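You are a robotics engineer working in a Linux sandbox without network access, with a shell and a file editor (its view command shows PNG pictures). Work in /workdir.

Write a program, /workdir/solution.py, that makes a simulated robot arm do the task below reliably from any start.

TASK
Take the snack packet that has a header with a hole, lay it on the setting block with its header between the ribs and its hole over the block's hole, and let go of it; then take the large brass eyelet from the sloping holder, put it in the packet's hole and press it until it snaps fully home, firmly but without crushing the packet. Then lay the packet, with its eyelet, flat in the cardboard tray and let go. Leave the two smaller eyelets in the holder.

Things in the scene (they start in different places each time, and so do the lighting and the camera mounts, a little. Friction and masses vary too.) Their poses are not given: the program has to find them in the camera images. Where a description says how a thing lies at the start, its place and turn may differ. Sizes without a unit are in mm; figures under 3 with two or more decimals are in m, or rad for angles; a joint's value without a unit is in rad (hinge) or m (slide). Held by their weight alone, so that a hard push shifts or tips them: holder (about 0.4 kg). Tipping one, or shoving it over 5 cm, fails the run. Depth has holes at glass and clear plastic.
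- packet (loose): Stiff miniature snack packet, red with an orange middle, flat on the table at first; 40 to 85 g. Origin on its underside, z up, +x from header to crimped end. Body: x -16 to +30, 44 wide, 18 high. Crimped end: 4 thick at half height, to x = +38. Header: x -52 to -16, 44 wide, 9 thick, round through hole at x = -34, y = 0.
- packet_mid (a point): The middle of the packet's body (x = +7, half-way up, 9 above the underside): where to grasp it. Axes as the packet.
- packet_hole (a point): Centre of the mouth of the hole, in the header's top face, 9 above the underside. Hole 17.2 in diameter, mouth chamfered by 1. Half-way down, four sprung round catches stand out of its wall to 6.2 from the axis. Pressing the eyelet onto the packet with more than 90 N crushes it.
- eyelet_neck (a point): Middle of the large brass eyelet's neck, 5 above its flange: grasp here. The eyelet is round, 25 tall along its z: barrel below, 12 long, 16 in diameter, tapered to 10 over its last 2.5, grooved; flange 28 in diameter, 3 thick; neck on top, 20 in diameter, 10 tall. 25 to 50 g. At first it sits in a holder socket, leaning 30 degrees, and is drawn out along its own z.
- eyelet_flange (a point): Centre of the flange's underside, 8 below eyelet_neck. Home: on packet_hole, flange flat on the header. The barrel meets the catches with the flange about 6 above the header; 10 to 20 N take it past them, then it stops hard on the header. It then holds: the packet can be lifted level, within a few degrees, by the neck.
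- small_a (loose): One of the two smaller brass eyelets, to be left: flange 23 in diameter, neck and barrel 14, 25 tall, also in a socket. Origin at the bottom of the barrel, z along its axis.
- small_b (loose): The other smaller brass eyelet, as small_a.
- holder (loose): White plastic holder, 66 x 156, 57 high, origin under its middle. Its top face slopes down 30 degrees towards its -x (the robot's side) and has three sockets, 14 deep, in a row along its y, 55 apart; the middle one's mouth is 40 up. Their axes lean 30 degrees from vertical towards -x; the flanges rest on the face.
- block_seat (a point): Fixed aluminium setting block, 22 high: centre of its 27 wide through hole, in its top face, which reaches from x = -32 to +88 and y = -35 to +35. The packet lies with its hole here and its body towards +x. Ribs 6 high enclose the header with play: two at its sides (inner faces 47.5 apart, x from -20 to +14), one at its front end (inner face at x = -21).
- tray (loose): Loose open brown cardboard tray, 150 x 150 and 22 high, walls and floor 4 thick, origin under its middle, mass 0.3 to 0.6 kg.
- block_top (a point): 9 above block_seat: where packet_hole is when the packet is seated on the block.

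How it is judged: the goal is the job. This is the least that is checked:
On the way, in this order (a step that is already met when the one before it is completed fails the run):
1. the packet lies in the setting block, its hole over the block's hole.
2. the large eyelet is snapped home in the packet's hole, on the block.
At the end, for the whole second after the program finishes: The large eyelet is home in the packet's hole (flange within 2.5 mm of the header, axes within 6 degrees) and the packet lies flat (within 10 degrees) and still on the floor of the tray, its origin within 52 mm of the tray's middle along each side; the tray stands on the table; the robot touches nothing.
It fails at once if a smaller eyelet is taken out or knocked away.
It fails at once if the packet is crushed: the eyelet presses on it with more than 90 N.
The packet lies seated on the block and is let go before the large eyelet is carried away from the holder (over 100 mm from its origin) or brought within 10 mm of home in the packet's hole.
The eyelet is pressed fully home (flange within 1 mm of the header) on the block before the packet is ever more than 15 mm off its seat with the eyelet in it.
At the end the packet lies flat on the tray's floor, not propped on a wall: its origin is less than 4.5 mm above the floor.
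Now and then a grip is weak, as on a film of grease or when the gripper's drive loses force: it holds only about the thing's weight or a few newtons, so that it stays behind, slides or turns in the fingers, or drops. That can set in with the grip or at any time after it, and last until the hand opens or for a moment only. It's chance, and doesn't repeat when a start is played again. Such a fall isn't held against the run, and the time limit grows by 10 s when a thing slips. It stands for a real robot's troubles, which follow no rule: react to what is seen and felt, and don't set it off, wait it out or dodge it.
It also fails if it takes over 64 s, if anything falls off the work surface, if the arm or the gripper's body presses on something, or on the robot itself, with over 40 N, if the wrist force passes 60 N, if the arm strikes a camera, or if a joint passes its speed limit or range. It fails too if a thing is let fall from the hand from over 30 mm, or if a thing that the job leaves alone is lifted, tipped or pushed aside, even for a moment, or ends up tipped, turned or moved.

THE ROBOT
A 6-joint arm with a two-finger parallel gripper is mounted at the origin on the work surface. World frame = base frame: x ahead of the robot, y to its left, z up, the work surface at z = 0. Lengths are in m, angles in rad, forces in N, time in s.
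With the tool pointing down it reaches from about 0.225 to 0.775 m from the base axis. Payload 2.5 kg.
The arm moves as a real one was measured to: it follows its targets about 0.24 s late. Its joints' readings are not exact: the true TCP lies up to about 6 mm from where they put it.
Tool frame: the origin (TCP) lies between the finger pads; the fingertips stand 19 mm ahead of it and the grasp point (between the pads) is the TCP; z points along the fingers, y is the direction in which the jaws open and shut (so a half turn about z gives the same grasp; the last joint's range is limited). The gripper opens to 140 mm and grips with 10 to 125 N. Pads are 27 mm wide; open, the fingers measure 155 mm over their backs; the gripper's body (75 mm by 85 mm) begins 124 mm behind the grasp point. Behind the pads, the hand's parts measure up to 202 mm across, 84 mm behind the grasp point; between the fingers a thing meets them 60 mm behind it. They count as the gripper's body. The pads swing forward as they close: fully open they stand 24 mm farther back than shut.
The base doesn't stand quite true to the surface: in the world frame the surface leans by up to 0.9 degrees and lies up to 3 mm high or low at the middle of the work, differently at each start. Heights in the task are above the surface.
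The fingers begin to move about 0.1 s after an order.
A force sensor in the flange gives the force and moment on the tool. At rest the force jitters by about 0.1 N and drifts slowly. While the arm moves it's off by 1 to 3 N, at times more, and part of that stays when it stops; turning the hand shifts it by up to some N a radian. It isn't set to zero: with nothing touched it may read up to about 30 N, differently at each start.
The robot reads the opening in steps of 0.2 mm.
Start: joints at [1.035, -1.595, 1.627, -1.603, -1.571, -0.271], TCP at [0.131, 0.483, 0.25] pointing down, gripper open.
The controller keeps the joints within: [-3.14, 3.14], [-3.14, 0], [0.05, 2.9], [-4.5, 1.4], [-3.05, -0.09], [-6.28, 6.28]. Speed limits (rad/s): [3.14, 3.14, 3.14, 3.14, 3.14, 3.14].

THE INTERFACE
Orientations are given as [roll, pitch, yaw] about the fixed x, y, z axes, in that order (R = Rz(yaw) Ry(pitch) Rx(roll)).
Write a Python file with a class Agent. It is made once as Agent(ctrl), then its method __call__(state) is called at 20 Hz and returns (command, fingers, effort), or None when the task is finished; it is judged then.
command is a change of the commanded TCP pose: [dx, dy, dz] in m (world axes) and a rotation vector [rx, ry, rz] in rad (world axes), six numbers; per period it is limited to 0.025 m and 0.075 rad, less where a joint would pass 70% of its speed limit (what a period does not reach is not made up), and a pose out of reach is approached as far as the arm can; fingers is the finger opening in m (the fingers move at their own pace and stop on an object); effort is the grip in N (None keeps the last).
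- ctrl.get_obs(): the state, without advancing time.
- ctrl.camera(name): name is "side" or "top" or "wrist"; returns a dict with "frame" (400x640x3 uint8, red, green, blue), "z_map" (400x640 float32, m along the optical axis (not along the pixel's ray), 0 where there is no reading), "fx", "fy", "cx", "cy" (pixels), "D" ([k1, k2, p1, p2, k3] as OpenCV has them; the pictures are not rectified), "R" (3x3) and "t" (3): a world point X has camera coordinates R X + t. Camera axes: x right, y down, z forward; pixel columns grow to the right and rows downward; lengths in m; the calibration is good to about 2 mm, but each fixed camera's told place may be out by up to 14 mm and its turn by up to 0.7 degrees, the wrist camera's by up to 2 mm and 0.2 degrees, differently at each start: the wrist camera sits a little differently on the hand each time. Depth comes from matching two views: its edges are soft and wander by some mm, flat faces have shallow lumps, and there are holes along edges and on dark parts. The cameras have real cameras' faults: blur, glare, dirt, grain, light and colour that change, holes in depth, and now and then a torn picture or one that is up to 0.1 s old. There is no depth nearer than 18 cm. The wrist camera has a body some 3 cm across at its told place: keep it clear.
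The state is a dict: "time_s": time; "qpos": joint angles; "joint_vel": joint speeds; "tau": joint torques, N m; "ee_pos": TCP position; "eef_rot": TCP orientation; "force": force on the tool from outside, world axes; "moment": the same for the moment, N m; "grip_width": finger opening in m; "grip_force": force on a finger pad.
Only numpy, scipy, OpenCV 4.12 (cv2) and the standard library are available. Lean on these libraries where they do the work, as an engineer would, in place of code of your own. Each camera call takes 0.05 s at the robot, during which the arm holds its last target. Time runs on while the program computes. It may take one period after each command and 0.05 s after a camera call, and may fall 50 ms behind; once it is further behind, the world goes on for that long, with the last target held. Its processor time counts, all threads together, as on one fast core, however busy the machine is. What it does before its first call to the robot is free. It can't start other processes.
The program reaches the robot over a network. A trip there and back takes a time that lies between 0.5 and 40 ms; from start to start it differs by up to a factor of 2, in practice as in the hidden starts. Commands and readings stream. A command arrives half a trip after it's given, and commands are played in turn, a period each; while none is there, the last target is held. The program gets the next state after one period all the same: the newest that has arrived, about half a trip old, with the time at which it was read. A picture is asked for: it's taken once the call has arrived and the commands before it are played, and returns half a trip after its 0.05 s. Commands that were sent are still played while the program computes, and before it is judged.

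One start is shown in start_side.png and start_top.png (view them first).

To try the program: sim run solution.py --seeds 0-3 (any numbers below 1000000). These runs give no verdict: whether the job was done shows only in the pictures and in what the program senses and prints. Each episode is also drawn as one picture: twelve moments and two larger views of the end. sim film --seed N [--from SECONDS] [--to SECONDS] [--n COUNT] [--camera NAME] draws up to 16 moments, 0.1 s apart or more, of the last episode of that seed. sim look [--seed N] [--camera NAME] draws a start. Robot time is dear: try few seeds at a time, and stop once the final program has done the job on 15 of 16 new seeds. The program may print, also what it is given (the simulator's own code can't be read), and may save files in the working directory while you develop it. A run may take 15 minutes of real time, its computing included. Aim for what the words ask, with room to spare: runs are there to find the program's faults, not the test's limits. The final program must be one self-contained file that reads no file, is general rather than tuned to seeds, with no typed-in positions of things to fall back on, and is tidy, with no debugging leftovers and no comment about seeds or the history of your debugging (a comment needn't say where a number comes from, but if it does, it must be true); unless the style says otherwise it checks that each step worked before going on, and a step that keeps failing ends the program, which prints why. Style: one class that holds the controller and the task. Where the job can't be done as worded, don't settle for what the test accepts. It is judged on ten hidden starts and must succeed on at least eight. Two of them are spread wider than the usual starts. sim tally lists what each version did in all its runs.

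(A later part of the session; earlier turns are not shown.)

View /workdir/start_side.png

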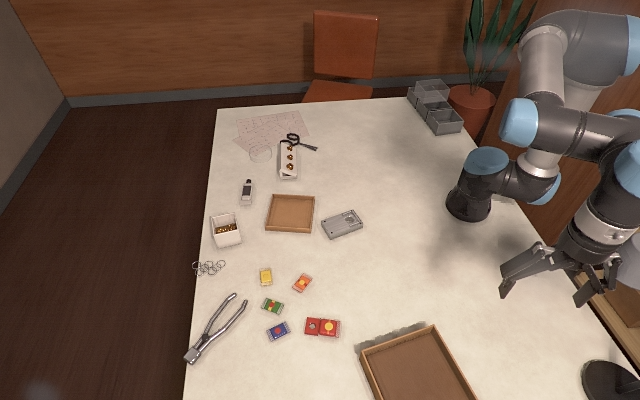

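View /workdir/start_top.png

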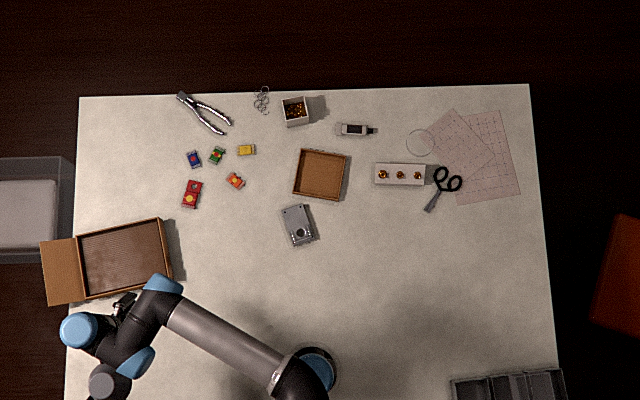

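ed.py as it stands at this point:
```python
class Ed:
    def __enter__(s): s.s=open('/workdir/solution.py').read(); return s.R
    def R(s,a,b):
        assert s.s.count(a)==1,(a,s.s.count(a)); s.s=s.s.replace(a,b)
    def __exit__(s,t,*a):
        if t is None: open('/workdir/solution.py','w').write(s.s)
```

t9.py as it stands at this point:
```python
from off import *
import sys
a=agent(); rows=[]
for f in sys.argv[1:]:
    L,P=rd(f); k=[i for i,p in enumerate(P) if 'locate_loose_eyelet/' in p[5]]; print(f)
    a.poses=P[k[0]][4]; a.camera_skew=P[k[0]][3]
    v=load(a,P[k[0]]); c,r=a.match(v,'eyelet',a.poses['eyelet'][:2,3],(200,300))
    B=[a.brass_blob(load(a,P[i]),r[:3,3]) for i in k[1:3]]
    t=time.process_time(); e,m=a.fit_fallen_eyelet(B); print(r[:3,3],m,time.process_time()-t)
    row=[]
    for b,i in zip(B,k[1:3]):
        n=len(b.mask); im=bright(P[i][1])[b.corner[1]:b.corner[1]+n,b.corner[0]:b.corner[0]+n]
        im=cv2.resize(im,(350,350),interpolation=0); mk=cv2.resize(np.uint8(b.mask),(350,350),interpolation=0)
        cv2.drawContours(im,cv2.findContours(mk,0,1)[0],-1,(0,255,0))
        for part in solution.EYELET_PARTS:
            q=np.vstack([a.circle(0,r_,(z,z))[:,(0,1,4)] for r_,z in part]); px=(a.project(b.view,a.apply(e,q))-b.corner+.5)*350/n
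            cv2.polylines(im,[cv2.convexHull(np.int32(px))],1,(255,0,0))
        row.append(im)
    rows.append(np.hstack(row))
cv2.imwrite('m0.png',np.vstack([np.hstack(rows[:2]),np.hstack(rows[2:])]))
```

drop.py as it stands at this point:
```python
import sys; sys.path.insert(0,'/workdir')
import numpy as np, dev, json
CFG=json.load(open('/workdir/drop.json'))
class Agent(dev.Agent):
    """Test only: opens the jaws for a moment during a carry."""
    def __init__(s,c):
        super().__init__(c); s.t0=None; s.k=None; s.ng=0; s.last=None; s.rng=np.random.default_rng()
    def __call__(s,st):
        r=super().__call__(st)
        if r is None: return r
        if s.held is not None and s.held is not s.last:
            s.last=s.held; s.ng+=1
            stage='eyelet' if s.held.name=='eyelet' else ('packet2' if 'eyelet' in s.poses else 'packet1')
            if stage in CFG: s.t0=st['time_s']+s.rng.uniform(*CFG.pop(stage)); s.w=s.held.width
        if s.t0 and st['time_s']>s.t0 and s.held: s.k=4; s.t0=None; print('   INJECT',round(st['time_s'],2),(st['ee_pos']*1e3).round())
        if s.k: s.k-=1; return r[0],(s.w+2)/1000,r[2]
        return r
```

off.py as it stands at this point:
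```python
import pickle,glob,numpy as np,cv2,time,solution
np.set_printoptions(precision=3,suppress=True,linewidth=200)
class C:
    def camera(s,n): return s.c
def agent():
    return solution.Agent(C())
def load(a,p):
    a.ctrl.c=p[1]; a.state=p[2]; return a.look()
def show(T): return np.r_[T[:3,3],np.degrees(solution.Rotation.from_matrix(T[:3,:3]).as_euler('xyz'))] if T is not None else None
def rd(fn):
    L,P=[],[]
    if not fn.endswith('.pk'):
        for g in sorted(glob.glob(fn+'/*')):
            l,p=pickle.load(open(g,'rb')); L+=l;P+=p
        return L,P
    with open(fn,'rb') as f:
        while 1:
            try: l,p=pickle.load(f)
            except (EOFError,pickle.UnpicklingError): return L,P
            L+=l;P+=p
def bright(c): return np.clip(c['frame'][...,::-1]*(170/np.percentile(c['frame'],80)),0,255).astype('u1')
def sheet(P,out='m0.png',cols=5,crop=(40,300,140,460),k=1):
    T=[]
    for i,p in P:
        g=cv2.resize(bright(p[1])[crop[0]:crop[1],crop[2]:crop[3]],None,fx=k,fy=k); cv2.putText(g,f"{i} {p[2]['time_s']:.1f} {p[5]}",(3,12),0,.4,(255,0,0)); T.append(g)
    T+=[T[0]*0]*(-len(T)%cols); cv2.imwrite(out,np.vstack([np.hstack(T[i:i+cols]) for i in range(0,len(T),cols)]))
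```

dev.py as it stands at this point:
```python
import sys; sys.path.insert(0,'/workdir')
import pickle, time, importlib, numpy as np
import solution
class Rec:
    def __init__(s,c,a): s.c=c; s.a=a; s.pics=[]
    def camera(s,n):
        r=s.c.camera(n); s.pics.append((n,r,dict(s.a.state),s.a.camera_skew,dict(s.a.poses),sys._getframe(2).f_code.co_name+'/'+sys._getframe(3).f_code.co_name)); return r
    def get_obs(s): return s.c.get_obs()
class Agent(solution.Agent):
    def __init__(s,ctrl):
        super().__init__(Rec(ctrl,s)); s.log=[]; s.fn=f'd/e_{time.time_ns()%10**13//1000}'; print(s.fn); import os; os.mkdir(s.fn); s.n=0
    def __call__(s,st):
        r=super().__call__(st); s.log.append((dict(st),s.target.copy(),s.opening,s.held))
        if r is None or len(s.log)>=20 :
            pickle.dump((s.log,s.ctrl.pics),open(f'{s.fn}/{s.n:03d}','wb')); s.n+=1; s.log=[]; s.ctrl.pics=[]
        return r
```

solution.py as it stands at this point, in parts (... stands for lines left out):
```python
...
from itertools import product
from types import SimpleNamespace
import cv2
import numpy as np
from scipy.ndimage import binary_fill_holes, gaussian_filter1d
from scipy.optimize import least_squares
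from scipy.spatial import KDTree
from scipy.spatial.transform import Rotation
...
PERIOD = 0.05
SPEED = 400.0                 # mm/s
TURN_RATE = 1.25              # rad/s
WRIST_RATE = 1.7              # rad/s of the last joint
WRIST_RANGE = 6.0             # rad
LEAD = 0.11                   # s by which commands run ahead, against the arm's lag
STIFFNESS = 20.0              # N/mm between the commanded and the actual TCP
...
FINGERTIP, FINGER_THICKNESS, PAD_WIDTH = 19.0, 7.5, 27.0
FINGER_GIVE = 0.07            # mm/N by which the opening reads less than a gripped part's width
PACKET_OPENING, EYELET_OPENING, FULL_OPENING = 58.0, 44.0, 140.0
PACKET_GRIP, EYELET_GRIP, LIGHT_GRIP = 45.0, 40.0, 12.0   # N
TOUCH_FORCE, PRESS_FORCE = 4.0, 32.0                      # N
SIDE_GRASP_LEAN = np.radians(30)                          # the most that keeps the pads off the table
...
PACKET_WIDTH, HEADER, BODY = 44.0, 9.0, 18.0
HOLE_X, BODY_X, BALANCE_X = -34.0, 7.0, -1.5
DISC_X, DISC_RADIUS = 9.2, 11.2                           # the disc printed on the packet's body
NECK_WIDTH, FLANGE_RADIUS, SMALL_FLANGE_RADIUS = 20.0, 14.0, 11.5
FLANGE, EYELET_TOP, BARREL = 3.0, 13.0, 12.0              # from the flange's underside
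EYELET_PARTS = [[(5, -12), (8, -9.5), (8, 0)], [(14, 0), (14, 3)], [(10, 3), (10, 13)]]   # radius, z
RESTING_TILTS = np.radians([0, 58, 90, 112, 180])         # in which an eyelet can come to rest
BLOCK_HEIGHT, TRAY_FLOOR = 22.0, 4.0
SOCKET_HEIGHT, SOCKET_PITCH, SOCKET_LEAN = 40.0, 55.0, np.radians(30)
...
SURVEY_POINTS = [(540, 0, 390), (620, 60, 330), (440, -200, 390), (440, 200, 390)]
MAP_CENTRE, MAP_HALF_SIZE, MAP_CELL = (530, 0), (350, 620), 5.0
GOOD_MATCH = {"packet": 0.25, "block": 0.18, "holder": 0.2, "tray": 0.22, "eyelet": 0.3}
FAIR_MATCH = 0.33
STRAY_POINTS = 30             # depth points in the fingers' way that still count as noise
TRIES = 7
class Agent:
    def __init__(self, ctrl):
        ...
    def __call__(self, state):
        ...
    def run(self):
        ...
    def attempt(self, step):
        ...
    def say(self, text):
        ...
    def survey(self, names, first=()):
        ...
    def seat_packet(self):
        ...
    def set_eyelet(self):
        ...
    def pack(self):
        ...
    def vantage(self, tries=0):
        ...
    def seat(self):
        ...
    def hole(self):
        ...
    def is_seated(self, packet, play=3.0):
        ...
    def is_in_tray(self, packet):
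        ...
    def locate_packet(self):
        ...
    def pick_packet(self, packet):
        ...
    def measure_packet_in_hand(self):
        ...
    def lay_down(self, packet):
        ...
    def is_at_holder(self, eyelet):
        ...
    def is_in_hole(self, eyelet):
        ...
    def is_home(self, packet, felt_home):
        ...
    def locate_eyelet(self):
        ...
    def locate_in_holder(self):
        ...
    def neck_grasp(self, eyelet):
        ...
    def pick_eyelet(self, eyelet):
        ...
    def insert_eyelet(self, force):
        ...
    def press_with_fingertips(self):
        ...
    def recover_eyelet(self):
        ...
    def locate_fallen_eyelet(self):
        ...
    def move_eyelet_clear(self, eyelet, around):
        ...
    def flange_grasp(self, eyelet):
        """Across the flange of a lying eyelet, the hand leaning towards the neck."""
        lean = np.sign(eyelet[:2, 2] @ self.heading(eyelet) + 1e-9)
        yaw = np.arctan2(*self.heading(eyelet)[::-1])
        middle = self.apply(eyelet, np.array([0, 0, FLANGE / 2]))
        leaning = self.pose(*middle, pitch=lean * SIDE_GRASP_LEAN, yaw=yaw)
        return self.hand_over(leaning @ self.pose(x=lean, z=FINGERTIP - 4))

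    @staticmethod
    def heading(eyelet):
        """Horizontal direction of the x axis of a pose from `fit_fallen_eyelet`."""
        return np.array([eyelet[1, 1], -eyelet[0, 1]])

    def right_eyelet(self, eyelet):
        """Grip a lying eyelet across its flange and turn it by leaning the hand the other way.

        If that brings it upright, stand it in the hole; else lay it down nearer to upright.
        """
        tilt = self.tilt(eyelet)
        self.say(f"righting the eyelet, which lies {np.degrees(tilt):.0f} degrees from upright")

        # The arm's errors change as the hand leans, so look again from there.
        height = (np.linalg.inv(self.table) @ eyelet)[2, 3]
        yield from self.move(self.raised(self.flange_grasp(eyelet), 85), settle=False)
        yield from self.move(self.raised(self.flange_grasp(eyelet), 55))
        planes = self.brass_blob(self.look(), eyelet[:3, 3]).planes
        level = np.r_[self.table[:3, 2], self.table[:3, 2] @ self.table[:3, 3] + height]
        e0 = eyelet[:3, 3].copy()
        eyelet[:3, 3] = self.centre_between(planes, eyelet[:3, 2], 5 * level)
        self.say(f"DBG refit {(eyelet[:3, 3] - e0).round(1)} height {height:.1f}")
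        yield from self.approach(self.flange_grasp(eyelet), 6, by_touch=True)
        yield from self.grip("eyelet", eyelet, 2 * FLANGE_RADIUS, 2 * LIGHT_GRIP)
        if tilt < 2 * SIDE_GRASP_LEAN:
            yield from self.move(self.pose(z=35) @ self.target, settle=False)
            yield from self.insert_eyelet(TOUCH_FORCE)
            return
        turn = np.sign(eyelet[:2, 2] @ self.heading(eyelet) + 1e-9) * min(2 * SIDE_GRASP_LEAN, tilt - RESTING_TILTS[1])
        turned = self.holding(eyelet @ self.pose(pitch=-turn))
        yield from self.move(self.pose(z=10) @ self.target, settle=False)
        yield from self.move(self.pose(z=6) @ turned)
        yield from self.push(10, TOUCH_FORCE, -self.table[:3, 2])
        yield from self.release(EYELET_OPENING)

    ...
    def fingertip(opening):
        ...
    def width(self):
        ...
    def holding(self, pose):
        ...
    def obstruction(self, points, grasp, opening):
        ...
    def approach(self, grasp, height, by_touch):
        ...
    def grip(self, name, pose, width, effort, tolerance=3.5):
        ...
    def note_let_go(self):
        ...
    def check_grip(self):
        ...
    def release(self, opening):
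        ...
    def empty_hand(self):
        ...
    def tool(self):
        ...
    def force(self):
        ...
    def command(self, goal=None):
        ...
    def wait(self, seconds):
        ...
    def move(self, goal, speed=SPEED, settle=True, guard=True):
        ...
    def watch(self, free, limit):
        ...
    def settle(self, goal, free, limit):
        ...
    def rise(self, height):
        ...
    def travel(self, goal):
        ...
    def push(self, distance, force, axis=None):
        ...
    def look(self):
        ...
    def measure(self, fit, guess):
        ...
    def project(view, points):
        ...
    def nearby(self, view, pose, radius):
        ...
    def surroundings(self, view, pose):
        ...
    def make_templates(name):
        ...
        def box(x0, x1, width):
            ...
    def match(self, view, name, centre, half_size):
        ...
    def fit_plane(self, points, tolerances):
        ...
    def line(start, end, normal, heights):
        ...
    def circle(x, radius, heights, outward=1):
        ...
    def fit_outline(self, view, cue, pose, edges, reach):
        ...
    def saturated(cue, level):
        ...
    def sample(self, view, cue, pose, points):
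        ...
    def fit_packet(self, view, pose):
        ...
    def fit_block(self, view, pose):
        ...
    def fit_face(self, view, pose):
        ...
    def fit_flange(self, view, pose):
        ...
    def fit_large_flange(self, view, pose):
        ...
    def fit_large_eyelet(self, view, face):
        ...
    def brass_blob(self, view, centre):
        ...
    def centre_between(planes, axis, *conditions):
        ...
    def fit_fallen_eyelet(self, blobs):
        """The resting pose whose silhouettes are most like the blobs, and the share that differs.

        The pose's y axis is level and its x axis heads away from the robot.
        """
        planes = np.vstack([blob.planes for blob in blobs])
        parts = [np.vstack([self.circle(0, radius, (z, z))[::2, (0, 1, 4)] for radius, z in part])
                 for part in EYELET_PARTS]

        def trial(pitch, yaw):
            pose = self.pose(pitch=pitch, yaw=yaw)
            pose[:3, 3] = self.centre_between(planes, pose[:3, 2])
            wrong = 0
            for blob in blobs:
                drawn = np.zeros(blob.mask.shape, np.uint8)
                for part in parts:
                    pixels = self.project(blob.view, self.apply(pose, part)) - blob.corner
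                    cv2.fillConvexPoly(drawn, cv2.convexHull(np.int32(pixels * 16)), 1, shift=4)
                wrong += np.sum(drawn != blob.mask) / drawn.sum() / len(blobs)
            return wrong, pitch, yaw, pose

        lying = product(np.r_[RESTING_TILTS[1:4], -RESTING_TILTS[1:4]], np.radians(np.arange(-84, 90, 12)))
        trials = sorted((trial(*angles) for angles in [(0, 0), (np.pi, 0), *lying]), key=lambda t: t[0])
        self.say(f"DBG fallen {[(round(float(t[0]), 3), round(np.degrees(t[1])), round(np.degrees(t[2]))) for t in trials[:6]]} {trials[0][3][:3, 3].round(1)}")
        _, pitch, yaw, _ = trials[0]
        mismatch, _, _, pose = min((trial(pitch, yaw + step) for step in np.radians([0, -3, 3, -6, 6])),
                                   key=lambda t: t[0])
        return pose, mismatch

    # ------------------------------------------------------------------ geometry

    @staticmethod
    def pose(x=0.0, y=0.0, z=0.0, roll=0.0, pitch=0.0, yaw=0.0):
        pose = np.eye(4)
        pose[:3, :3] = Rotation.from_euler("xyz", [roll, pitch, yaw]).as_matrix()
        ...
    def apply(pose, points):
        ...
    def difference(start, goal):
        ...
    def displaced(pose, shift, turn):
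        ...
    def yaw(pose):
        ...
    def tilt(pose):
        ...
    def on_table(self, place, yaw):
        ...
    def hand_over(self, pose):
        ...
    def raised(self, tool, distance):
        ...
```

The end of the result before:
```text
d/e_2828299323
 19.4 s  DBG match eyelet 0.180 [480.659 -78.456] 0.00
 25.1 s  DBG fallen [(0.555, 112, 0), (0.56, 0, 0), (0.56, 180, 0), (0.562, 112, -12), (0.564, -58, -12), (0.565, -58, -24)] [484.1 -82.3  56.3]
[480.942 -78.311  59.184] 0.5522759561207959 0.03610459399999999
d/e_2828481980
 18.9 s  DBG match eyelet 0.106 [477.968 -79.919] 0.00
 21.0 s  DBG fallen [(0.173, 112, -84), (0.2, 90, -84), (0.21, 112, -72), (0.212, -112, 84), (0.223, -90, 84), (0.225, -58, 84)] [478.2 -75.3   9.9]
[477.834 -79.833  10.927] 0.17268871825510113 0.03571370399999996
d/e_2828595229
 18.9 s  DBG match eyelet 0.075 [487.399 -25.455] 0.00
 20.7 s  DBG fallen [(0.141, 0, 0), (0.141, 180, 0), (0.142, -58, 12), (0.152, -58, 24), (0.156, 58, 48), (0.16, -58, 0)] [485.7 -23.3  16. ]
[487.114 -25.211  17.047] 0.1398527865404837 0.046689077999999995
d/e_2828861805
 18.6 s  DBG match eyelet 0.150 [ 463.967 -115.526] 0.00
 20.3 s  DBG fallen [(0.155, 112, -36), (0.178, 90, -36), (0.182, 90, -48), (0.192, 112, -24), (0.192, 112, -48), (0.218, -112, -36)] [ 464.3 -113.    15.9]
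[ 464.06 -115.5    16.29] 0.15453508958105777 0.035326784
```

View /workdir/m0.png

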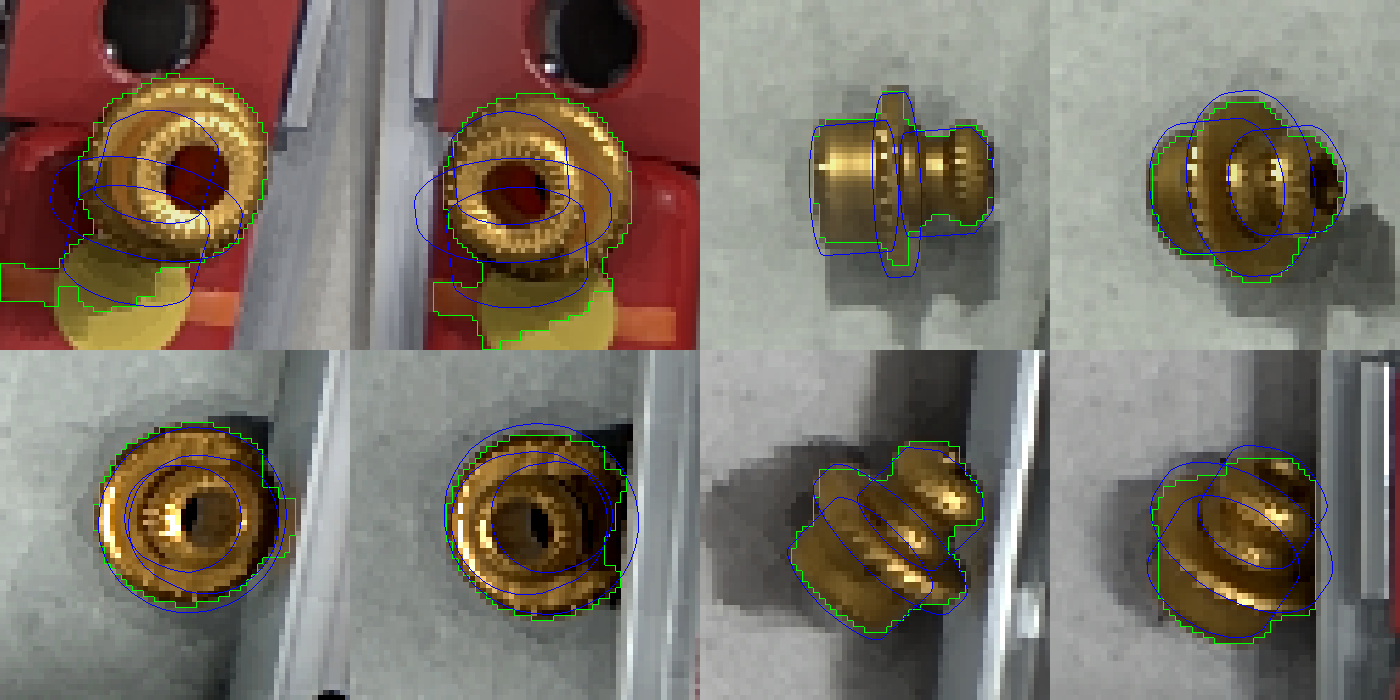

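```bash
cd /workdir; python3 - <<'E'
from ed import *
with Ed() as R:
    R("""                         & (brown > 0.4 * np.percentile(brown[core], 70)))""","""                         & (brown > 0.4 * np.percentile(brown[core], 70))
                         & ~(view.height[window] < np.percentile(np.nan_to_num(view.height[window][core]), 90) - 21))""")
    R("""                drawn = np.zeros(blob.mask.shape, np.uint8)
""","""                # The arm's errors differ between the views, so each gets a centre of its own.
                seen = pose.copy()
                seen[:3, 3] = self.centre_between(blob.planes, pose[:3, 2], np.c_[np.eye(3), pose[:3, 3]])
                drawn = np.zeros(blob.mask.shape, np.uint8)
""")
    R("self.apply(pose, part)) - blob.corner","self.apply(seen, part)) - blob.corner")
    R("self.circle(0, radius, (z, z))[::2, (0, 1, 4)] for radius, z in part])","self.circle(0, radius - 0.7, (0.95 * z,) * 2)[::2, (0, 1, 4)] for radius, z in part])")
E
cat >> t9.py <<'E'
for f in sys.argv[1:4:2]:
    L,P=rd(f); k=[i for i,p in enumerate(P) if 'locate_loose_eyelet/' in p[5]]; a.say=lambda t:0
    v=load(a,P[k[0]]); a.poses=P[k[0]][4]; c,r=a.match(v,'eyelet',a.poses['eyelet'][:2,3],(200,300))
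    V=[load(a,P[i]) for i in k[1:3]]; B=[a.brass_blob(v,r[:3,3]) for v in V]
    c=a.centre_between(np.vstack([b.planes for b in B]),np.array([0,0,1.]))
    for v in V:
        x,y,z=a.nearby(v,a.pose(*c),25).T; rr=np.hypot(x,y)
        print([round(float(np.median(z[abs(rr-q)<.7])),1) for q in range(3,16)])
E
python3 t9.py d/e_2828299323 d/e_2828481980 d/e_2828595229 d/e_2828861805
```

```text
d/e_2828299323
 19.4 s  DBG match eyelet 0.180 [480.659 -78.456] 0.00
 25.1 s  DBG fallen [(0.094, 180, 0), (0.096, 0, 0), (0.15, -58, -12), (0.151, -58, 0), (0.155, -58, 12), (0.159, -58, 24)] [481.8 -78.5  57.2]
[480.942 -78.311  59.184] 0.09127090280197084 0.045273746999999975
d/e_2828481980
 18.9 s  DBG match eyelet 0.106 [477.968 -79.919] 0.00
 21.0 s  DBG fallen [(0.066, 112, -84), (0.111, 90, -84), (0.155, 112, -72), (0.157, -112, 84), (0.171, 58, -84), (0.172, -90, 84)] [478.2 -75.3   9.9]
[477.834 -79.833  10.927] 0.06600635339247182 0.046425588000000184
d/e_2828595229
 18.9 s  DBG match eyelet 0.075 [487.399 -25.455] 0.00
 20.7 s  DBG fallen [(0.1, 0, 0), (0.1, 180, 0), (0.142, -58, 12), (0.144, -58, 24), (0.146, 58, -36), (0.149, -58, -48)] [485.7 -23.3  16. ]
[487.114 -25.211  17.047] 0.09727008765026729 0.04619718699999997
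d/e_2828861805
 18.6 s  DBG match eyelet 0.150 [ 463.967 -115.526] 0.00
 20.3 s  DBG fallen [(0.099, 112, -36), (0.157, 112, -24), (0.162, 112, -48), (0.162, -58, -36), (0.162, -58, -48), (0.167, -58, -24)] [ 464.3 -113.    15.9]
[ 464.06 -115.5    16.29] 0.09673223961342947 0.044556437999999865
[7.6, 10.8, 12.9, 13.5, 13.5, 13.8, 13.2, 10.5, 7.1, 5.2, 4.4, -0.1, -8.6]
[4.6, 9.7, 13.8, 15.2, 15.6, 15.4, 14.9, 12.9, 7.1, 5.0, 2.6, -5.8, -9.6]
[8.7, 12.6, 12.3, 11.9, 11.1, 8.9, 6.1, 4.1, 3.5, 3.2, 2.9, 0.9, -2.6]
[4.4, 11.2, 14.5, 14.6, 13.6, 9.3, 5.6, 4.8, 4.7, 4.2, 3.1, 0.9, -2.7]
```

```bash
cd /workdir; python3 - <<'E'
from ed import *
with Ed() as R:
    R("[(0, 0), (np.pi, 0), *lying]","[(0, 0), *lying]")
    R("""                                   key=lambda t: t[0])
        return pose, mismatch
""","""                                   key=lambda t: t[0])
        if pitch == 0:
            # Upside down it has the same silhouette, but a narrower top.
            x, y, z = np.vstack([self.nearby(blob.view, pose, 20) for blob in blobs]).T
            top, rim = (z[abs(np.hypot(x, y) - radius) < 0.8] for radius in (6, 9))
            self.say(f"DBG top {np.median(top):.1f} {np.median(rim):.1f}")
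            if len(top) and len(rim) and np.median(top) - np.median(rim) > 4:
                pose = pose @ self.pose(z=FLANGE, pitch=np.pi)
        return pose, mismatch
""")
    R("""        lean = np.sign(eyelet[:2, 2] @ self.heading(eyelet) + 1e-9)
        yaw = np.arctan2(*self.heading(eyelet)[::-1])
""","""        lean, yaw = self.leaning(eyelet)
""")
    R('''    def heading(eyelet):
        """Horizontal direction of the x axis of a pose from `fit_fallen_eyelet`."""
        return np.array([eyelet[1, 1], -eyelet[0, 1]])
''','''    def leaning(eyelet):
        """Sign of the pitch, and the yaw, of a pose from `fit_fallen_eyelet`."""
        return (1 if eyelet[2, 0] < 0.01 else -1), np.arctan2(-eyelet[0, 1], eyelet[1, 1])
''')
    R("np.sign(eyelet[:2, 2] @ self.heading(eyelet) + 1e-9) * min","self.leaning(eyelet)[0] * min")
s=open('dev.py').read().replace("len(s.log)>=20","len(s.log)>=6"); open('dev.py','w').write(s)
E
echo '{"eyelet":[1.1,2.0]}' > drop.json; sim run drop.py --seeds 10-13 > o2.txt; grep -v "match [pbht]\|drawn" o2.txt | awk '/^seed/{p=0;print} /peaks|d\/e/{print} /INJECT/{p=1} p'
```

```text
seed 10: stopped at 64.00 s: out of time (64.0 s, 0.57 s of it while the program computed)
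  peaks (forces smoothed over 0.04 s; joint_speed as a share of its limit): {'wrist_N': 36.58, 'joint_speed': 0.58}
    d/e_3093395433
       INJECT 17.14 [ 433. -176.  105.]
     17.5 s  set_eyelet: the eyelet slipped out of the fingers
     18.1 s  DBG seat [-34.2  -0.1   0.1] yaw -0.002 tilt 0.004
     18.9 s  DBG match eyelet 0.054 [ 485.63318895 -155.72390656] 0.00
     20.8 s  DBG fallen [(0.522, 90, -24), (0.53, 58, -12), (0.539, 58, -24), (0.549, 112, -36), (0.551, 112, -24), (0.558, -58, -36)] [ 484.7 -157.7    4.5]
     20.8 s  moving the eyelet into the open
     28.0 s  DBG grip 28.2 22.7
     28.2 s  set_eyelet: met something on the way
     34.1 s  DBG seat [-34.2  -0.1   0.1] yaw -0.002 tilt 0.004
     36.2 s  DBG match eyelet 0.109 [ 484.77941725 -152.6359044 ] 0.00
     37.4 s  DBG fallen [(0.151, 58, -12), (0.164, 58, -24), (0.194, 58, 0), (0.197, 90, -24), (0.205, -58, 0), (0.205, -58, -12)] [ 483.7 -154.7   15.6]
     37.4 s  moving the eyelet into the open
     44.4 s  DBG grip 27.3 24.4
     51.1 s  DBG match eyelet 0.057 [ 360.40670493 -150.32894887] 0.00
     52.3 s  DBG fallen [(0.072, 58, -24), (0.079, 58, -12), (0.122, 112, -12), (0.128, 0, 0), (0.138, -58, -24), (0.142, -58, 12)] [ 359.2 -150.7   14.3]
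     52.3 s  righting the eyelet, which lies 58 degrees from upright
     53.9 s  DBG refit [-0.9  0.9 -1.3] height 8.6
     56.1 s  DBG grip 26.9 25.0
     58.4 s  DBG seat [-34.2  -0.1   0.2] yaw -0.029 tilt 0.006
     61.2 s  DBG press True [ 0.32 -0.1   5.64]
     63.1 s  DBG match eyelet 0.081 [459.13106069 -76.02036621] 0.00
seed 11: stopped at 74.00 s: out of time (74.0 s, 0.44 s of it while the program computed)
  peaks (forces smoothed over 0.04 s; joint_speed as a share of its limit): {'wrist_N': 16.65, 'joint_speed': 0.58}
    d/e_3093358365
       INJECT 21.62 [ 475. -249.   93.]
     22.0 s  set_eyelet: the eyelet slipped out of the fingers
     22.7 s  DBG seat [-34.3  -0.    0.2] yaw 0.006 tilt 0.008
     23.7 s  DBG match eyelet 0.065 [476.31084466 -77.71686581] 0.00
     24.9 s  DBG fallen [(0.028, 0, 0), (0.079, -58, -12), (0.08, -58, 12), (0.081, -58, 0), (0.085, -58, -24), (0.089, -58, 24)] [478.6 -78.9   8. ]
     24.9 s  DBG top 12.4 5.4
     24.9 s  moving the eyelet into the open
     31.1 s  DBG grip 26.8 24.1
     35.5 s  DBG match eyelet 0.177 [ 440.21450546 -120.44126482] 0.00
     36.7 s  DBG fallen [(0.029, 0, 0), (0.081, -58, 24), (0.082, -58, 12), (0.085, -58, 0), (0.085, -58, -24), (0.086, -58, -36)] [ 440.3 -120.8    7.4]
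     36.7 s  DBG top 13.4 6.1
     36.7 s  righting the eyelet, which lies 180 degrees from upright
     38.2 s  DBG refit [-0.7  0.6 -0.8] height 11.4
     40.6 s  DBG grip 27.1 23.3
     40.9 s  set_eyelet: met something on the way
     46.9 s  DBG seat [-34.3  -0.    0.2] yaw 0.006 tilt 0.008
     48.4 s  DBG match eyelet 0.128 [ 440.09247473 -120.30014063] 0.00
     49.6 s  DBG fallen [(0.038, 0, 0), (0.081, -58, -36), (0.086, -58, 0), (0.086, -58, -24), (0.087, -58, -12), (0.091, -58, 12)] [ 440.8 -120.5    8. ]
     49.6 s  DBG top 13.1 5.1
     49.6 s  righting the eyelet, which lies 180 degrees from upright
     51.1 s  DBG refit [-0.3  0.4 -0.8] height 12.0
     53.5 s  DBG grip 26.9 23.7
     54.8 s  set_eyelet: met something on the way
     61.8 s  DBG seat [-34.3  -0.    0.2] yaw 0.006 tilt 0.008
     63.3 s  DBG match eyelet 0.165 [ 440.80623283 -120.15700966] 0.00
     64.5 s  DBG fallen [(0.036, 0, 0), (0.082, -58, -24), (0.087, -58, -12), (0.09, -58, -36), (0.091, -58, 0), (0.091, -58, 12)] [ 441.2 -120.3    8. ]
     64.5 s  DBG top 13.2 6.0
     64.5 s  righting the eyelet, which lies 180 degrees from upright
     66.0 s  DBG refit [-0.3  0.4 -0.8] height 12.0
     68.4 s  DBG grip 26.9 23.7
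     69.7 s  set_eyelet: met something on the way
seed 12: ran (63.62 s, 0.4 s of it while the program computed)
  peaks (forces smoothed over 0.04 s; joint_speed as a share of its limit): {'wrist_N': 35.05, 'joint_speed': 0.58}
    d/e_3093303377
       INJECT 17.21 [ 468. -139.  106.]
     17.6 s  set_eyelet: the eyelet slipped out of the fingers
     18.3 s  DBG seat [-34.   -0.3   0.1] yaw 0.003 tilt 0.006
     19.1 s  DBG match eyelet 0.146 [480.94157061 -51.01470631] 0.00
     20.9 s  DBG fallen [(0.11, -112, -84), (0.122, 112, 84), (0.168, -90, -84), (0.185, -58, -84), (0.196, 90, 84), (0.198, 58, -84)] [480.  -51.   17.4]
     20.9 s  righting the eyelet, which lies 112 degrees from upright
     23.3 s  DBG refit [ 1.2  0.1 -1.2] height 9.5
     25.7 s  DBG grip 26.9 25.1
     32.7 s  DBG match eyelet 0.086 [481.10769838 -51.059844  ] 0.00
     33.9 s  DBG fallen [(0.064, -58, -84), (0.072, 58, 84), (0.104, 0, 0), (0.113, -58, -24), (0.117, -58, -12), (0.126, -58, -72)] [481.1 -53.   15.6]
     33.9 s  righting the eyelet, which lies 58 degrees from upright
     36.3 s  DBG refit [ 1.7  1.1 -1.2] height 7.7
     38.7 s  DBG grip 26.9 25.1
     41.4 s  DBG seat [-31.7   0.6   0.2] yaw -0.000 tilt 0.019
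     44.9 s  DBG press True [-0.1  -0.05  2.31]
     46.5 s  DBG match eyelet 0.050 [442.24173711  32.67026772] 0.00
     47.6 s  DBG fallen [(0.074, 0, 0), (0.107, -58, -12), (0.108, -58, 0), (0.115, -58, 12), (0.117, -58, -24), (0.127, -58, 24)] [442.6  31.9  41.6]
     47.6 s  DBG top 15.6 14.4
     53.7 s  DBG tip press True -3.7
     54.8 s  DBG neck [12.9 12.8 13. ]
     54.8 s  DBG seat [-31.4   0.5   0.3] yaw -0.018 tilt 0.005
     55.7 s  DBG tray -37.5 189.9 z 22.1 tilt 0.007
     55.7 s  DBG grasp [0, 0, 0, 0, 0, 0, 0, 0, 0, 0, 0, 0]
     57.4 s  DBG grip 44.6 45.7
     58.9 s  DBG in hand [ 0.26  0.58 -0.58] [ 0.006  0.001 -0.005]
     60.8 s  DBG touch True [0.02 0.01 0.46]
     61.9 s  DBG tray -0.7 -6.5 z 5.5 tilt 0.044
     61.9 s  DBG neck [13.  12.9 12.9]
     61.9 s  DBG seat [165.2  36.  -15.2] yaw -0.017 tilt 0.043
     61.9 s  done: the packet lies in the tray with its eyelet home
seed 13: ran (49.07 s, 0.38 s of it while the program computed)
  peaks (forces smoothed over 0.04 s; joint_speed as a share of its limit): {'wrist_N': 35.7, 'joint_speed': 0.58}
    d/e_3093315261
       INJECT 16.98 [ 456. -276.  103.]
     17.4 s  set_eyelet: the eyelet slipped out of the fingers
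     18.0 s  DBG seat [-33.9   0.3   0.1] yaw -0.008 tilt 0.005
     18.9 s  DBG match eyelet 0.131 [ 460.6137053  -172.07873704] 0.00
     20.8 s  DBG fallen [(0.05, 58, 72), (0.069, 58, 84), (0.098, 0, 0), (0.114, -58, -36), (0.123, 58, 60), (0.124, -58, -24)] [ 462.2 -172.    13.6]
     20.8 s  righting the eyelet, which lies 58 degrees from upright
     23.0 s  DBG refit [1.3 0.3 0.8] height 9.3
     25.3 s  DBG grip 26.7 25.1
     28.1 s  DBG seat [-35.    0.   -0.6] yaw -0.047 tilt 0.005
     30.8 s  DBG press True [ 0.31 -0.13  5.54]
     32.5 s  DBG match eyelet 0.047 [459.99899654 -65.26657505] 0.00
     33.7 s  DBG fallen [(0.07, 0, 0), (0.117, -58, 0), (0.117, -58, 12), (0.118, -58, -24), (0.12, -58, -12), (0.122, -58, -36)] [460.7 -65.3  43.2]
     33.7 s  DBG top 12.2 11.3
     39.5 s  DBG tip press True -1.9
     40.5 s  DBG neck [13.  12.9 13. ]
     40.5 s  DBG seat [-32.1   0.2   0.2] yaw -0.008 tilt 0.004
     41.4 s  DBG tray 2.1 202.1 z 22.3 tilt 0.003
     41.4 s  DBG grasp [0, 0, 0, 0, 0, 0, 0, 0, 0, 0, 0, 0]
     43.0 s  DBG grip 44.8 45.6
     44.5 s  DBG in hand [ 0.26  0.19 -0.44] [ 0.002 -0.003  0.006]
     46.3 s  DBG touch True [ 0.05 -0.    0.08]
     47.4 s  DBG tray 2.8 -6.0 z 5.6 tilt 0.044
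     47.4 s  DBG neck [12.9 13.1 12.9]
     47.4 s  DBG seat [152.9 -94.6 -15.1] yaw -0.007 tilt 0.044
     47.4 s  done: the packet lies in the tray with its eyelet home
4 run
```

```bash
cd /workdir; python3 - <<'E'
from off import *
L,P=rd('d/e_3093395433'); sheet([(i,p) for i,p in enumerate(P) if 'fallen' in p[5]][:8],cols=4,crop=(0,300,100,540))
from ed import *
with Ed() as R:
    R("""            yield from self.push(height - 1, TOUCH_FORCE)
            yield from self.wait(0.2)
""","""            if (yield from self.push(height - 1, TOUCH_FORCE)):
                yield self.command(self.raised(self.target, 1.2))     # room for the tips to swing forward
""")
    R("yield from self.move(self.pose(z=max(44 - height, 22)) @ self.target, settle=False)","yield from self.back_off(self.pose(z=max(44 - height, 22)) @ self.target)")
    R("yield from self.move(self.raised(grasp, 36), speed=100, settle=False)","yield from self.back_off(self.raised(grasp, 36), speed=100)")
    R("yield from self.move(self.raised(self.target, 15), settle=False, guard=False)\n        return met","yield from self.back_off(self.raised(self.target, 15))\n        return met")
    R("yield from self.move(self.raised(self.target, 15), settle=False)","yield from self.back_off(self.raised(self.target, 15))")
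    R("yield from self.move(self.pose(z=35) @ self.target, settle=False)","yield from self.back_off(self.pose(z=35) @ self.target)")
    R("yield from self.move(self.pose(z=10) @ self.target, settle=False)","yield from self.back_off(self.pose(z=10) @ self.target)")
    R("yield from self.move(self.raised(self.target, 24), settle=False, guard=False)","yield from self.back_off(self.raised(self.target, 24))")
    R("yield from self.move(self.pose(z=25) @ self.target, settle=False, guard=False)","yield from self.back_off(self.pose(z=25) @ self.target)")
    R("yield from self.move(self.pose(z=lack) @ self.target, settle=False, guard=False)","yield from self.back_off(self.pose(z=lack) @ self.target)")
    R("    def rise(self",'''    def back_off(self, goal, speed=SPEED):
        """Move away from a contact, whose fading force is no cause for alarm."""
        start = self.tool()
        yield from self.move(goal, speed, settle=False, guard=False)
        for _ in range(6):
            if np.linalg.norm(self.difference(start, self.tool())[0]) > 3:
                break
            yield self.command()

    def rise(self''')
    R("yield from self.approach(grasp, 22, by_touch=True)","yield from self.approach(grasp, 18 if self.obstruction(around, grasp, 40) else 4, by_touch=True)")
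    R("self.pose(z=FLANGE_RADIUS + 5)","self.pose(z=FLANGE_RADIUS + 3)")
    R("yield from self.move(self.pose(z=6) @ turned)","yield from self.move(self.pose(z=5) @ turned)")
    R("self.flange_grasp(eyelet), 6, by_touch","self.flange_grasp(eyelet), 5, by_touch")
    R("felt_home = yield from self.press_with_fingertips()","felt_home = yield from self.press_with_fingertips(eyelet)")
    R("def press_with_fingertips(self):","def press_with_fingertips(self, eyelet):")
    R("""        yield from self.locate_packet()
        top = self.on_table(self.hole()[:2, 3]""","""        top = self.on_table(eyelet[:2, 3]""")
    R("""self.raised(top, 24))
        yield from self.move(self.raised(top, 12), speed=60)
        met = yield from self.push(17,""","""self.raised(top, 24), settle=False)
        yield from self.move(self.raised(top, 10), speed=60)
        met = yield from self.push(17,""")
E
```

View /workdir/m0.png

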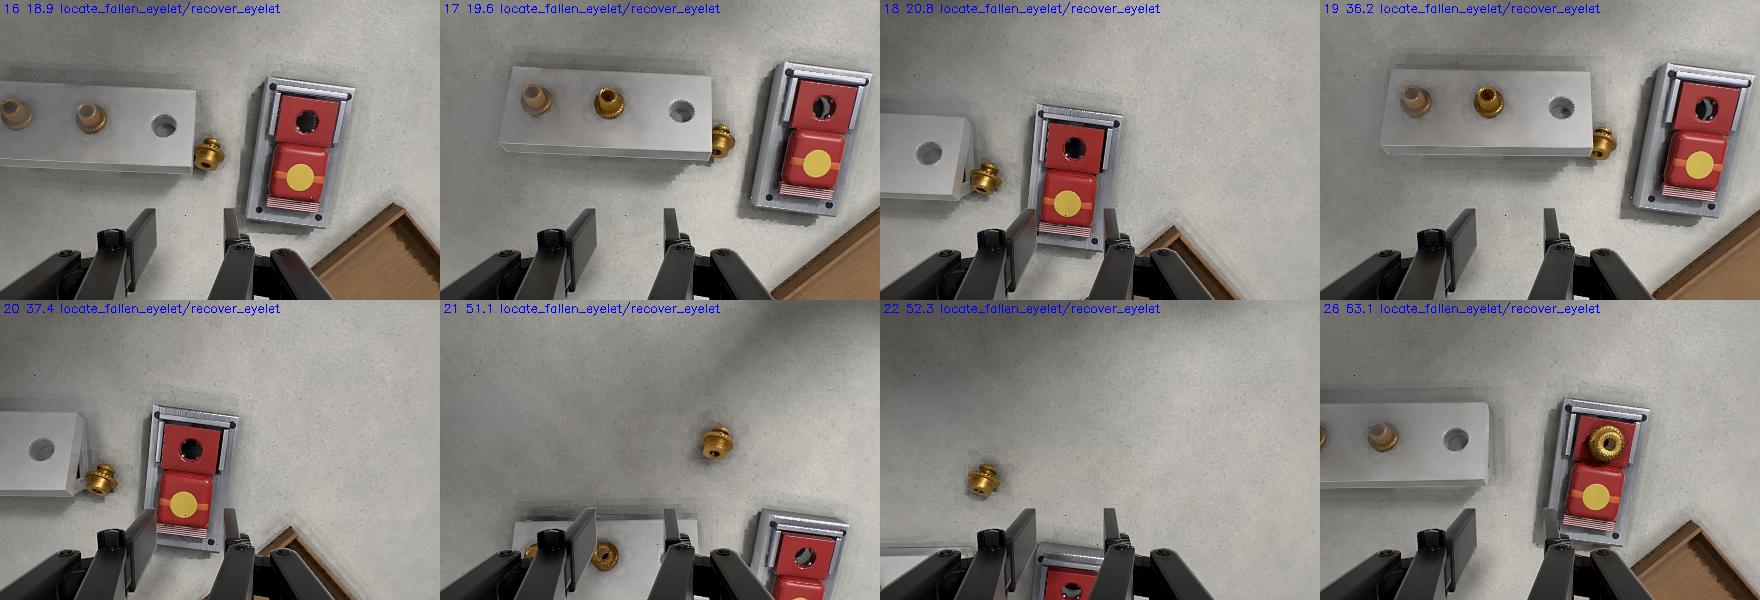

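```bash
cd /workdir; python3 - <<'E'
from ed import *
with Ed() as R:
    R("""        self.poses["eyelet"] = eyelet
        around =""","""        sure = mismatch < 0.13
        if not sure:
            eyelet[2, 3] = rough[2, 3]
        self.poses["eyelet"] = eyelet
        around =""")
    R("return eyelet, mismatch < 0.13, around","return eyelet, sure, around")
E
echo '{"packet1":[1.0,2.2],"packet2":[0.7,1.3]}' > drop.json; sim run drop.py --seeds 14-17 > o2.txt; grep -v "match [bht]\|drawn" o2.txt
```

```text
seed 14: ran (37.43 s, 0.41 s of it while the program computed)
  peaks (forces smoothed over 0.04 s; joint_speed as a share of its limit): {'wrist_N': 34.8, 'joint_speed': 0.58}
  printed:
    d/e_3258128459
      2.4 s  DBG match packet 0.089 [540. 170.] 4.82
      4.6 s  DBG seat [180.9 263.5 -21.3] yaw -1.947 tilt 0.006
      4.6 s  DBG grasp [0, 0, 0, 0, 0, 0, 0, 0, 0, 0, 0, 0]
      6.3 s  DBG grip 44.8 46.1
       INJECT 8.06 [528.  18.  70.]
      8.5 s  seat_packet: the packet slipped out of the fingers
      9.9 s  DBG match packet 0.081 [530.25951799 -17.56765877] 0.00
     10.8 s  DBG seat [ 47.7  74.8 -23. ] yaw -0.465 tilt 0.005
     10.8 s  DBG grasp [34, 0, 0, 0, 0, 0, 17, 0, 0, 0, 0, 0]
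     12.6 s  DBG grip 44.8 45.7
     14.0 s  DBG in hand [ 0.32  1.24 -0.26] [ 0.005 -0.001 -0.   ]
     16.2 s  DBG touch True [-0.14 -0.17  0.11]
     17.4 s  DBG seat [-33.9  -0.7   0.1] yaw 0.003 tilt 0.006
     17.4 s  DBG seat [-33.9  -0.7   0.1] yaw 0.003 tilt 0.006
     20.1 s  DBG eyelet [-1.6  2.1 -0. ] [ 0.06 -0.28  0.  ]
     21.5 s  DBG grip 18.6 39.2
     24.1 s  DBG seat [-33.9  -0.7  -0.1] yaw 0.005 tilt 0.002
     28.3 s  DBG press True [ 0.34 -0.59 -0.25]
     29.6 s  DBG neck [13.1 13.  13.1]
     29.6 s  DBG seat [-33.5  -1.5   0. ] yaw 0.008 tilt 0.005
     29.6 s  DBG tray -105.5 162.7 z 22.2 tilt 0.005
     29.6 s  DBG grasp [0, 0, 0, 0, 0, 0, 0, 0, 0, 0, 0, 0]
     31.7 s  DBG grip 44.8 45.3
       INJECT 32.91 [639. -30.  73.]
     33.2 s  pack: fit_packet gives no steady result
     33.5 s  putting back: the packet slipped out of the fingers
     34.8 s  DBG match packet 0.158 [665.93988201 -11.64615274] 0.42
     35.8 s  DBG tray 6.0 -6.8 z 5.6 tilt 0.044
     35.8 s  DBG tray 6.0 -6.8 z 5.6 tilt 0.044
     35.8 s  DBG neck [13.1 13.1 12.9]
     35.8 s  DBG seat [168.1  23.2 -14.5] yaw -0.032 tilt 0.042
     35.8 s  done: the packet lies in the tray with its eyelet home
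seed 15: stopped at 64.00 s: out of time (64.0 s, 1.93 s of it while the program computed)
  peaks (forces smoothed over 0.04 s; joint_speed as a share of its limit): {'wrist_N': 7.06, 'joint_speed': 0.58}
  printed:
    d/e_3258180601
      2.4 s  DBG match packet 0.059 [460. 200.] 2.51
      5.5 s  DBG seat [-135.6   82.6  -19.9] yaw 2.790 tilt 0.013
      5.5 s  DBG grasp [0, 0, 0, 0, 0, 0, 0, 0, 0, 0, 0, 0]
      7.0 s  DBG grip 44.8 46.0
       INJECT 8.65 [503. 177. 103.]
      9.1 s  seat_packet: the packet slipped out of the fingers
     10.5 s  DBG match packet 0.400 [515.89109113 279.33280803] 3.77
     12.6 s  DBG match packet 0.322 [410. 480.] 3.35
     14.1 s  DBG match packet 0.321 [330. 460.] 3.35
     15.0 s  DBG match packet 0.340 [400. 480.] 3.35
     16.7 s  DBG match packet 0.400 [ 600. -495.] 1.68
     18.4 s  DBG match packet 0.325 [610. 245.] 4.19
     21.8 s  DBG match packet 0.400 [249.71731649 434.8913577 ] 0.84
     25.4 s  DBG match packet 0.391 [520. 515.] 0.00
     27.6 s  DBG match packet 0.329 [295. 460.] 3.35
     28.5 s  DBG match packet 0.340 [415. 485.] 3.35
     30.2 s  DBG match packet 0.400 [570. 480.] 3.35
     31.9 s  DBG match packet 0.327 [610. 245.] 4.19
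     34.7 s  DBG match packet 0.389 [709.99659031 369.99796465] 0.21
     37.7 s  DBG match packet 0.400 [ 760. -170.] 4.61
     39.4 s  DBG match packet 0.347 [320. 475.] 4.82
     40.3 s  DBG match packet 0.341 [425. 485.] 0.21
     42.0 s  DBG match packet 0.400 [ 610. -500.] 1.88
     43.8 s  DBG match packet 0.328 [610. 245.] 4.19
     43.8 s  seat_packet: cannot measure the packet
     47.0 s  DBG match packet 0.389 [709.99114266 369.99479547] 0.21
     50.0 s  DBG match packet 0.398 [ 780. -160.] 5.24
     51.7 s  DBG match packet 0.336 [305. 455.] 3.35
     52.7 s  DBG match packet 0.306 [430. 485.] 0.00
     54.4 s  DBG match packet 0.400 [ 615. -505.] 1.88
     56.1 s  DBG match packet 0.318 [610. 245.] 4.19
     58.2 s  DBG match packet 0.372 [364.6663532  434.85339485] 0.21
     59.8 s  DBG match packet 0.400 [250. 535.] 0.63
     62.0 s  DBG match packet 0.313 [330. 460.] 0.21
     62.9 s  DBG match packet 0.319 [415. 485.] 3.14
seed 16: ran (38.4 s, 0.38 s of it while the program computed)
  peaks (forces smoothed over 0.04 s; joint_speed as a share of its limit): {'wrist_N': 33.76, 'joint_speed': 0.58}
  printed:
    d/e_3258165258
      2.4 s  DBG match packet 0.110 [505. 165.] 4.19
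      6.0 s  DBG seat [ -4.9 236.5 -19.3] yaw -2.043 tilt 0.005
      6.0 s  DBG grasp [0, 0, 0, 0, 0, 0, 0, 0, 0, 0, 0, 0]
      7.5 s  DBG grip 44.8 46.0
       INJECT 9.62 [559.   4.  70.]
     10.0 s  seat_packet: the packet slipped out of the fingers
     11.3 s  DBG match packet 0.075 [568.1255101  -22.07755485] 6.07
     12.3 s  DBG seat [ 6.1 23.9  1.4] yaw -0.166 tilt 0.009
     12.3 s  DBG grasp [0, 0, 0, 0, 0, 0, 0, 0, 0, 0, 0, 0]
     14.0 s  DBG grip 44.9 46.5
     15.0 s  DBG in hand [0.48 0.44 0.  ] [ 0.004  0.003 -0.001]
     17.2 s  DBG touch True [-0.11 -0.05 -0.53]
     18.4 s  DBG seat [-33.8  -0.5   0.3] yaw 0.003 tilt 0.007
     18.4 s  DBG seat [-33.8  -0.5   0.3] yaw 0.003 tilt 0.007
     21.2 s  DBG eyelet [-0.6  -0.99 -0.  ] [-0.09 -0.17 -0.  ]
     22.6 s  DBG grip 18.9 39.6
     25.2 s  DBG seat [-33.4  -0.2   0.2] yaw 0.003 tilt 0.001
     29.8 s  DBG press True [ 0.73 -0.33 -0.34]
     31.1 s  DBG neck [13.1 13.1 13.1]
     31.1 s  DBG seat [-32.4  -0.7   0.1] yaw 0.016 tilt 0.008
     31.1 s  DBG tray -185.9 111.2 z 22.4 tilt 0.006
     31.1 s  DBG grasp [0, 0, 0, 0, 0, 0, 0, 0, 0, 0, 0, 0]
     33.0 s  DBG grip 44.9 46.3
       INJECT 34.08 [648.  20.  74.]
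     34.5 s  pack: the packet slipped out of the fingers
     35.7 s  DBG match packet 0.181 [716.47038078  59.95388992] 0.00
     36.7 s  DBG tray -7.0 -0.5 z 5.8 tilt 0.041
     36.7 s  DBG tray -7.0 -0.5 z 5.8 tilt 0.041
     36.7 s  DBG neck [13.1 13.1 13.1]
     36.7 s  DBG seat [154.6  96.4 -14.8] yaw 0.021 tilt 0.039
     36.7 s  done: the packet lies in the tray with its eyelet home
seed 17: ran (46.1 s, 0.39 s of it while the program computed)
  peaks (forces smoothed over 0.04 s; joint_speed as a share of its limit): {'wrist_N': 33.02, 'joint_speed': 0.58}
  printed:
    d/e_3258117774
      2.4 s  DBG match packet 0.050 [440. 280.] 0.84
      5.7 s  DBG seat [-34.8 361.9 -20.2] yaw 0.804 tilt 0.011
      5.7 s  DBG grasp [0, 0, 0, 0, 0, 0, 0, 0, 0, 0, 0, 0]
      7.3 s  DBG grip 44.7 46.1
       INJECT 8.48 [444. 264. 106.]
      8.9 s  seat_packet: the packet slipped out of the fingers
     10.5 s  DBG match packet 0.111 [463.09956289 172.44750097] 0.63
     11.6 s  DBG seat [-17.6 258.2 -21. ] yaw 0.651 tilt 0.008
     11.6 s  DBG grasp [0, 0, 0, 0, 0, 0, 0, 0, 0, 0, 0, 0]
     13.2 s  DBG grip 44.7 45.8
     15.8 s  DBG in hand [ 0.5   0.64 -0.47] [-0.     0.002  0.001]
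     17.9 s  DBG touch True [-0.32 -0.21 -1.  ]
     19.1 s  DBG seat [-33.9  -0.4   0.2] yaw -0.002 tilt 0.005
     19.1 s  DBG seat [-33.9  -0.4   0.2] yaw -0.002 tilt 0.005
     21.3 s  DBG eyelet [-1.26 -0.75  0.  ] [ 0.21 -0.02 -0.  ]
     22.8 s  DBG grip 18.6 39.1
     25.2 s  DBG seat [-33.6  -0.5   0.2] yaw -0.012 tilt 0.003
     29.6 s  DBG press True [ 0.86 -0.62 -0.27]
     30.9 s  DBG neck [13.  13.  12.9]
     30.9 s  DBG seat [-32.1  -1.2   0.1] yaw 0.002 tilt 0.007
     30.9 s  DBG tray -267.9 -151.2 z 22.3 tilt 0.008
     30.9 s  DBG grasp [0, 0, 0, 0, 0, 0, 0, 0, 0, 0, 0, 0]
     32.9 s  DBG grip 44.8 45.3
       INJECT 33.7 [ 453. -104.  105.]
     34.1 s  pack: the packet slipped out of the fingers
     35.5 s  DBG match packet 0.161 [ 461.51116177 -103.03832314] 0.00
     37.0 s  DBG tray -263.6 -148.3 z 22.3 tilt 0.007
     37.0 s  DBG grasp [0, 0, 0, 0, 0, 0, 0, 0, 0, 0, 0, 0]
     38.8 s  DBG grip 44.8 45.0
     41.4 s  DBG in hand [ 0.47 -0.01 -0.48] [ 0.005  0.001 -0.003]
     43.2 s  DBG touch True [0.05 0.01 0.26]
     44.4 s  DBG tray 6.9 -1.2 z 5.6 tilt 0.041
     44.4 s  DBG neck [13.3 13.2 13.2]
     44.4 s  DBG seat [209.8 194.9 -14. ] yaw 0.090 tilt 0.039
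     44.4 s  done: the packet lies in the tray with its eyelet home
4 run
```

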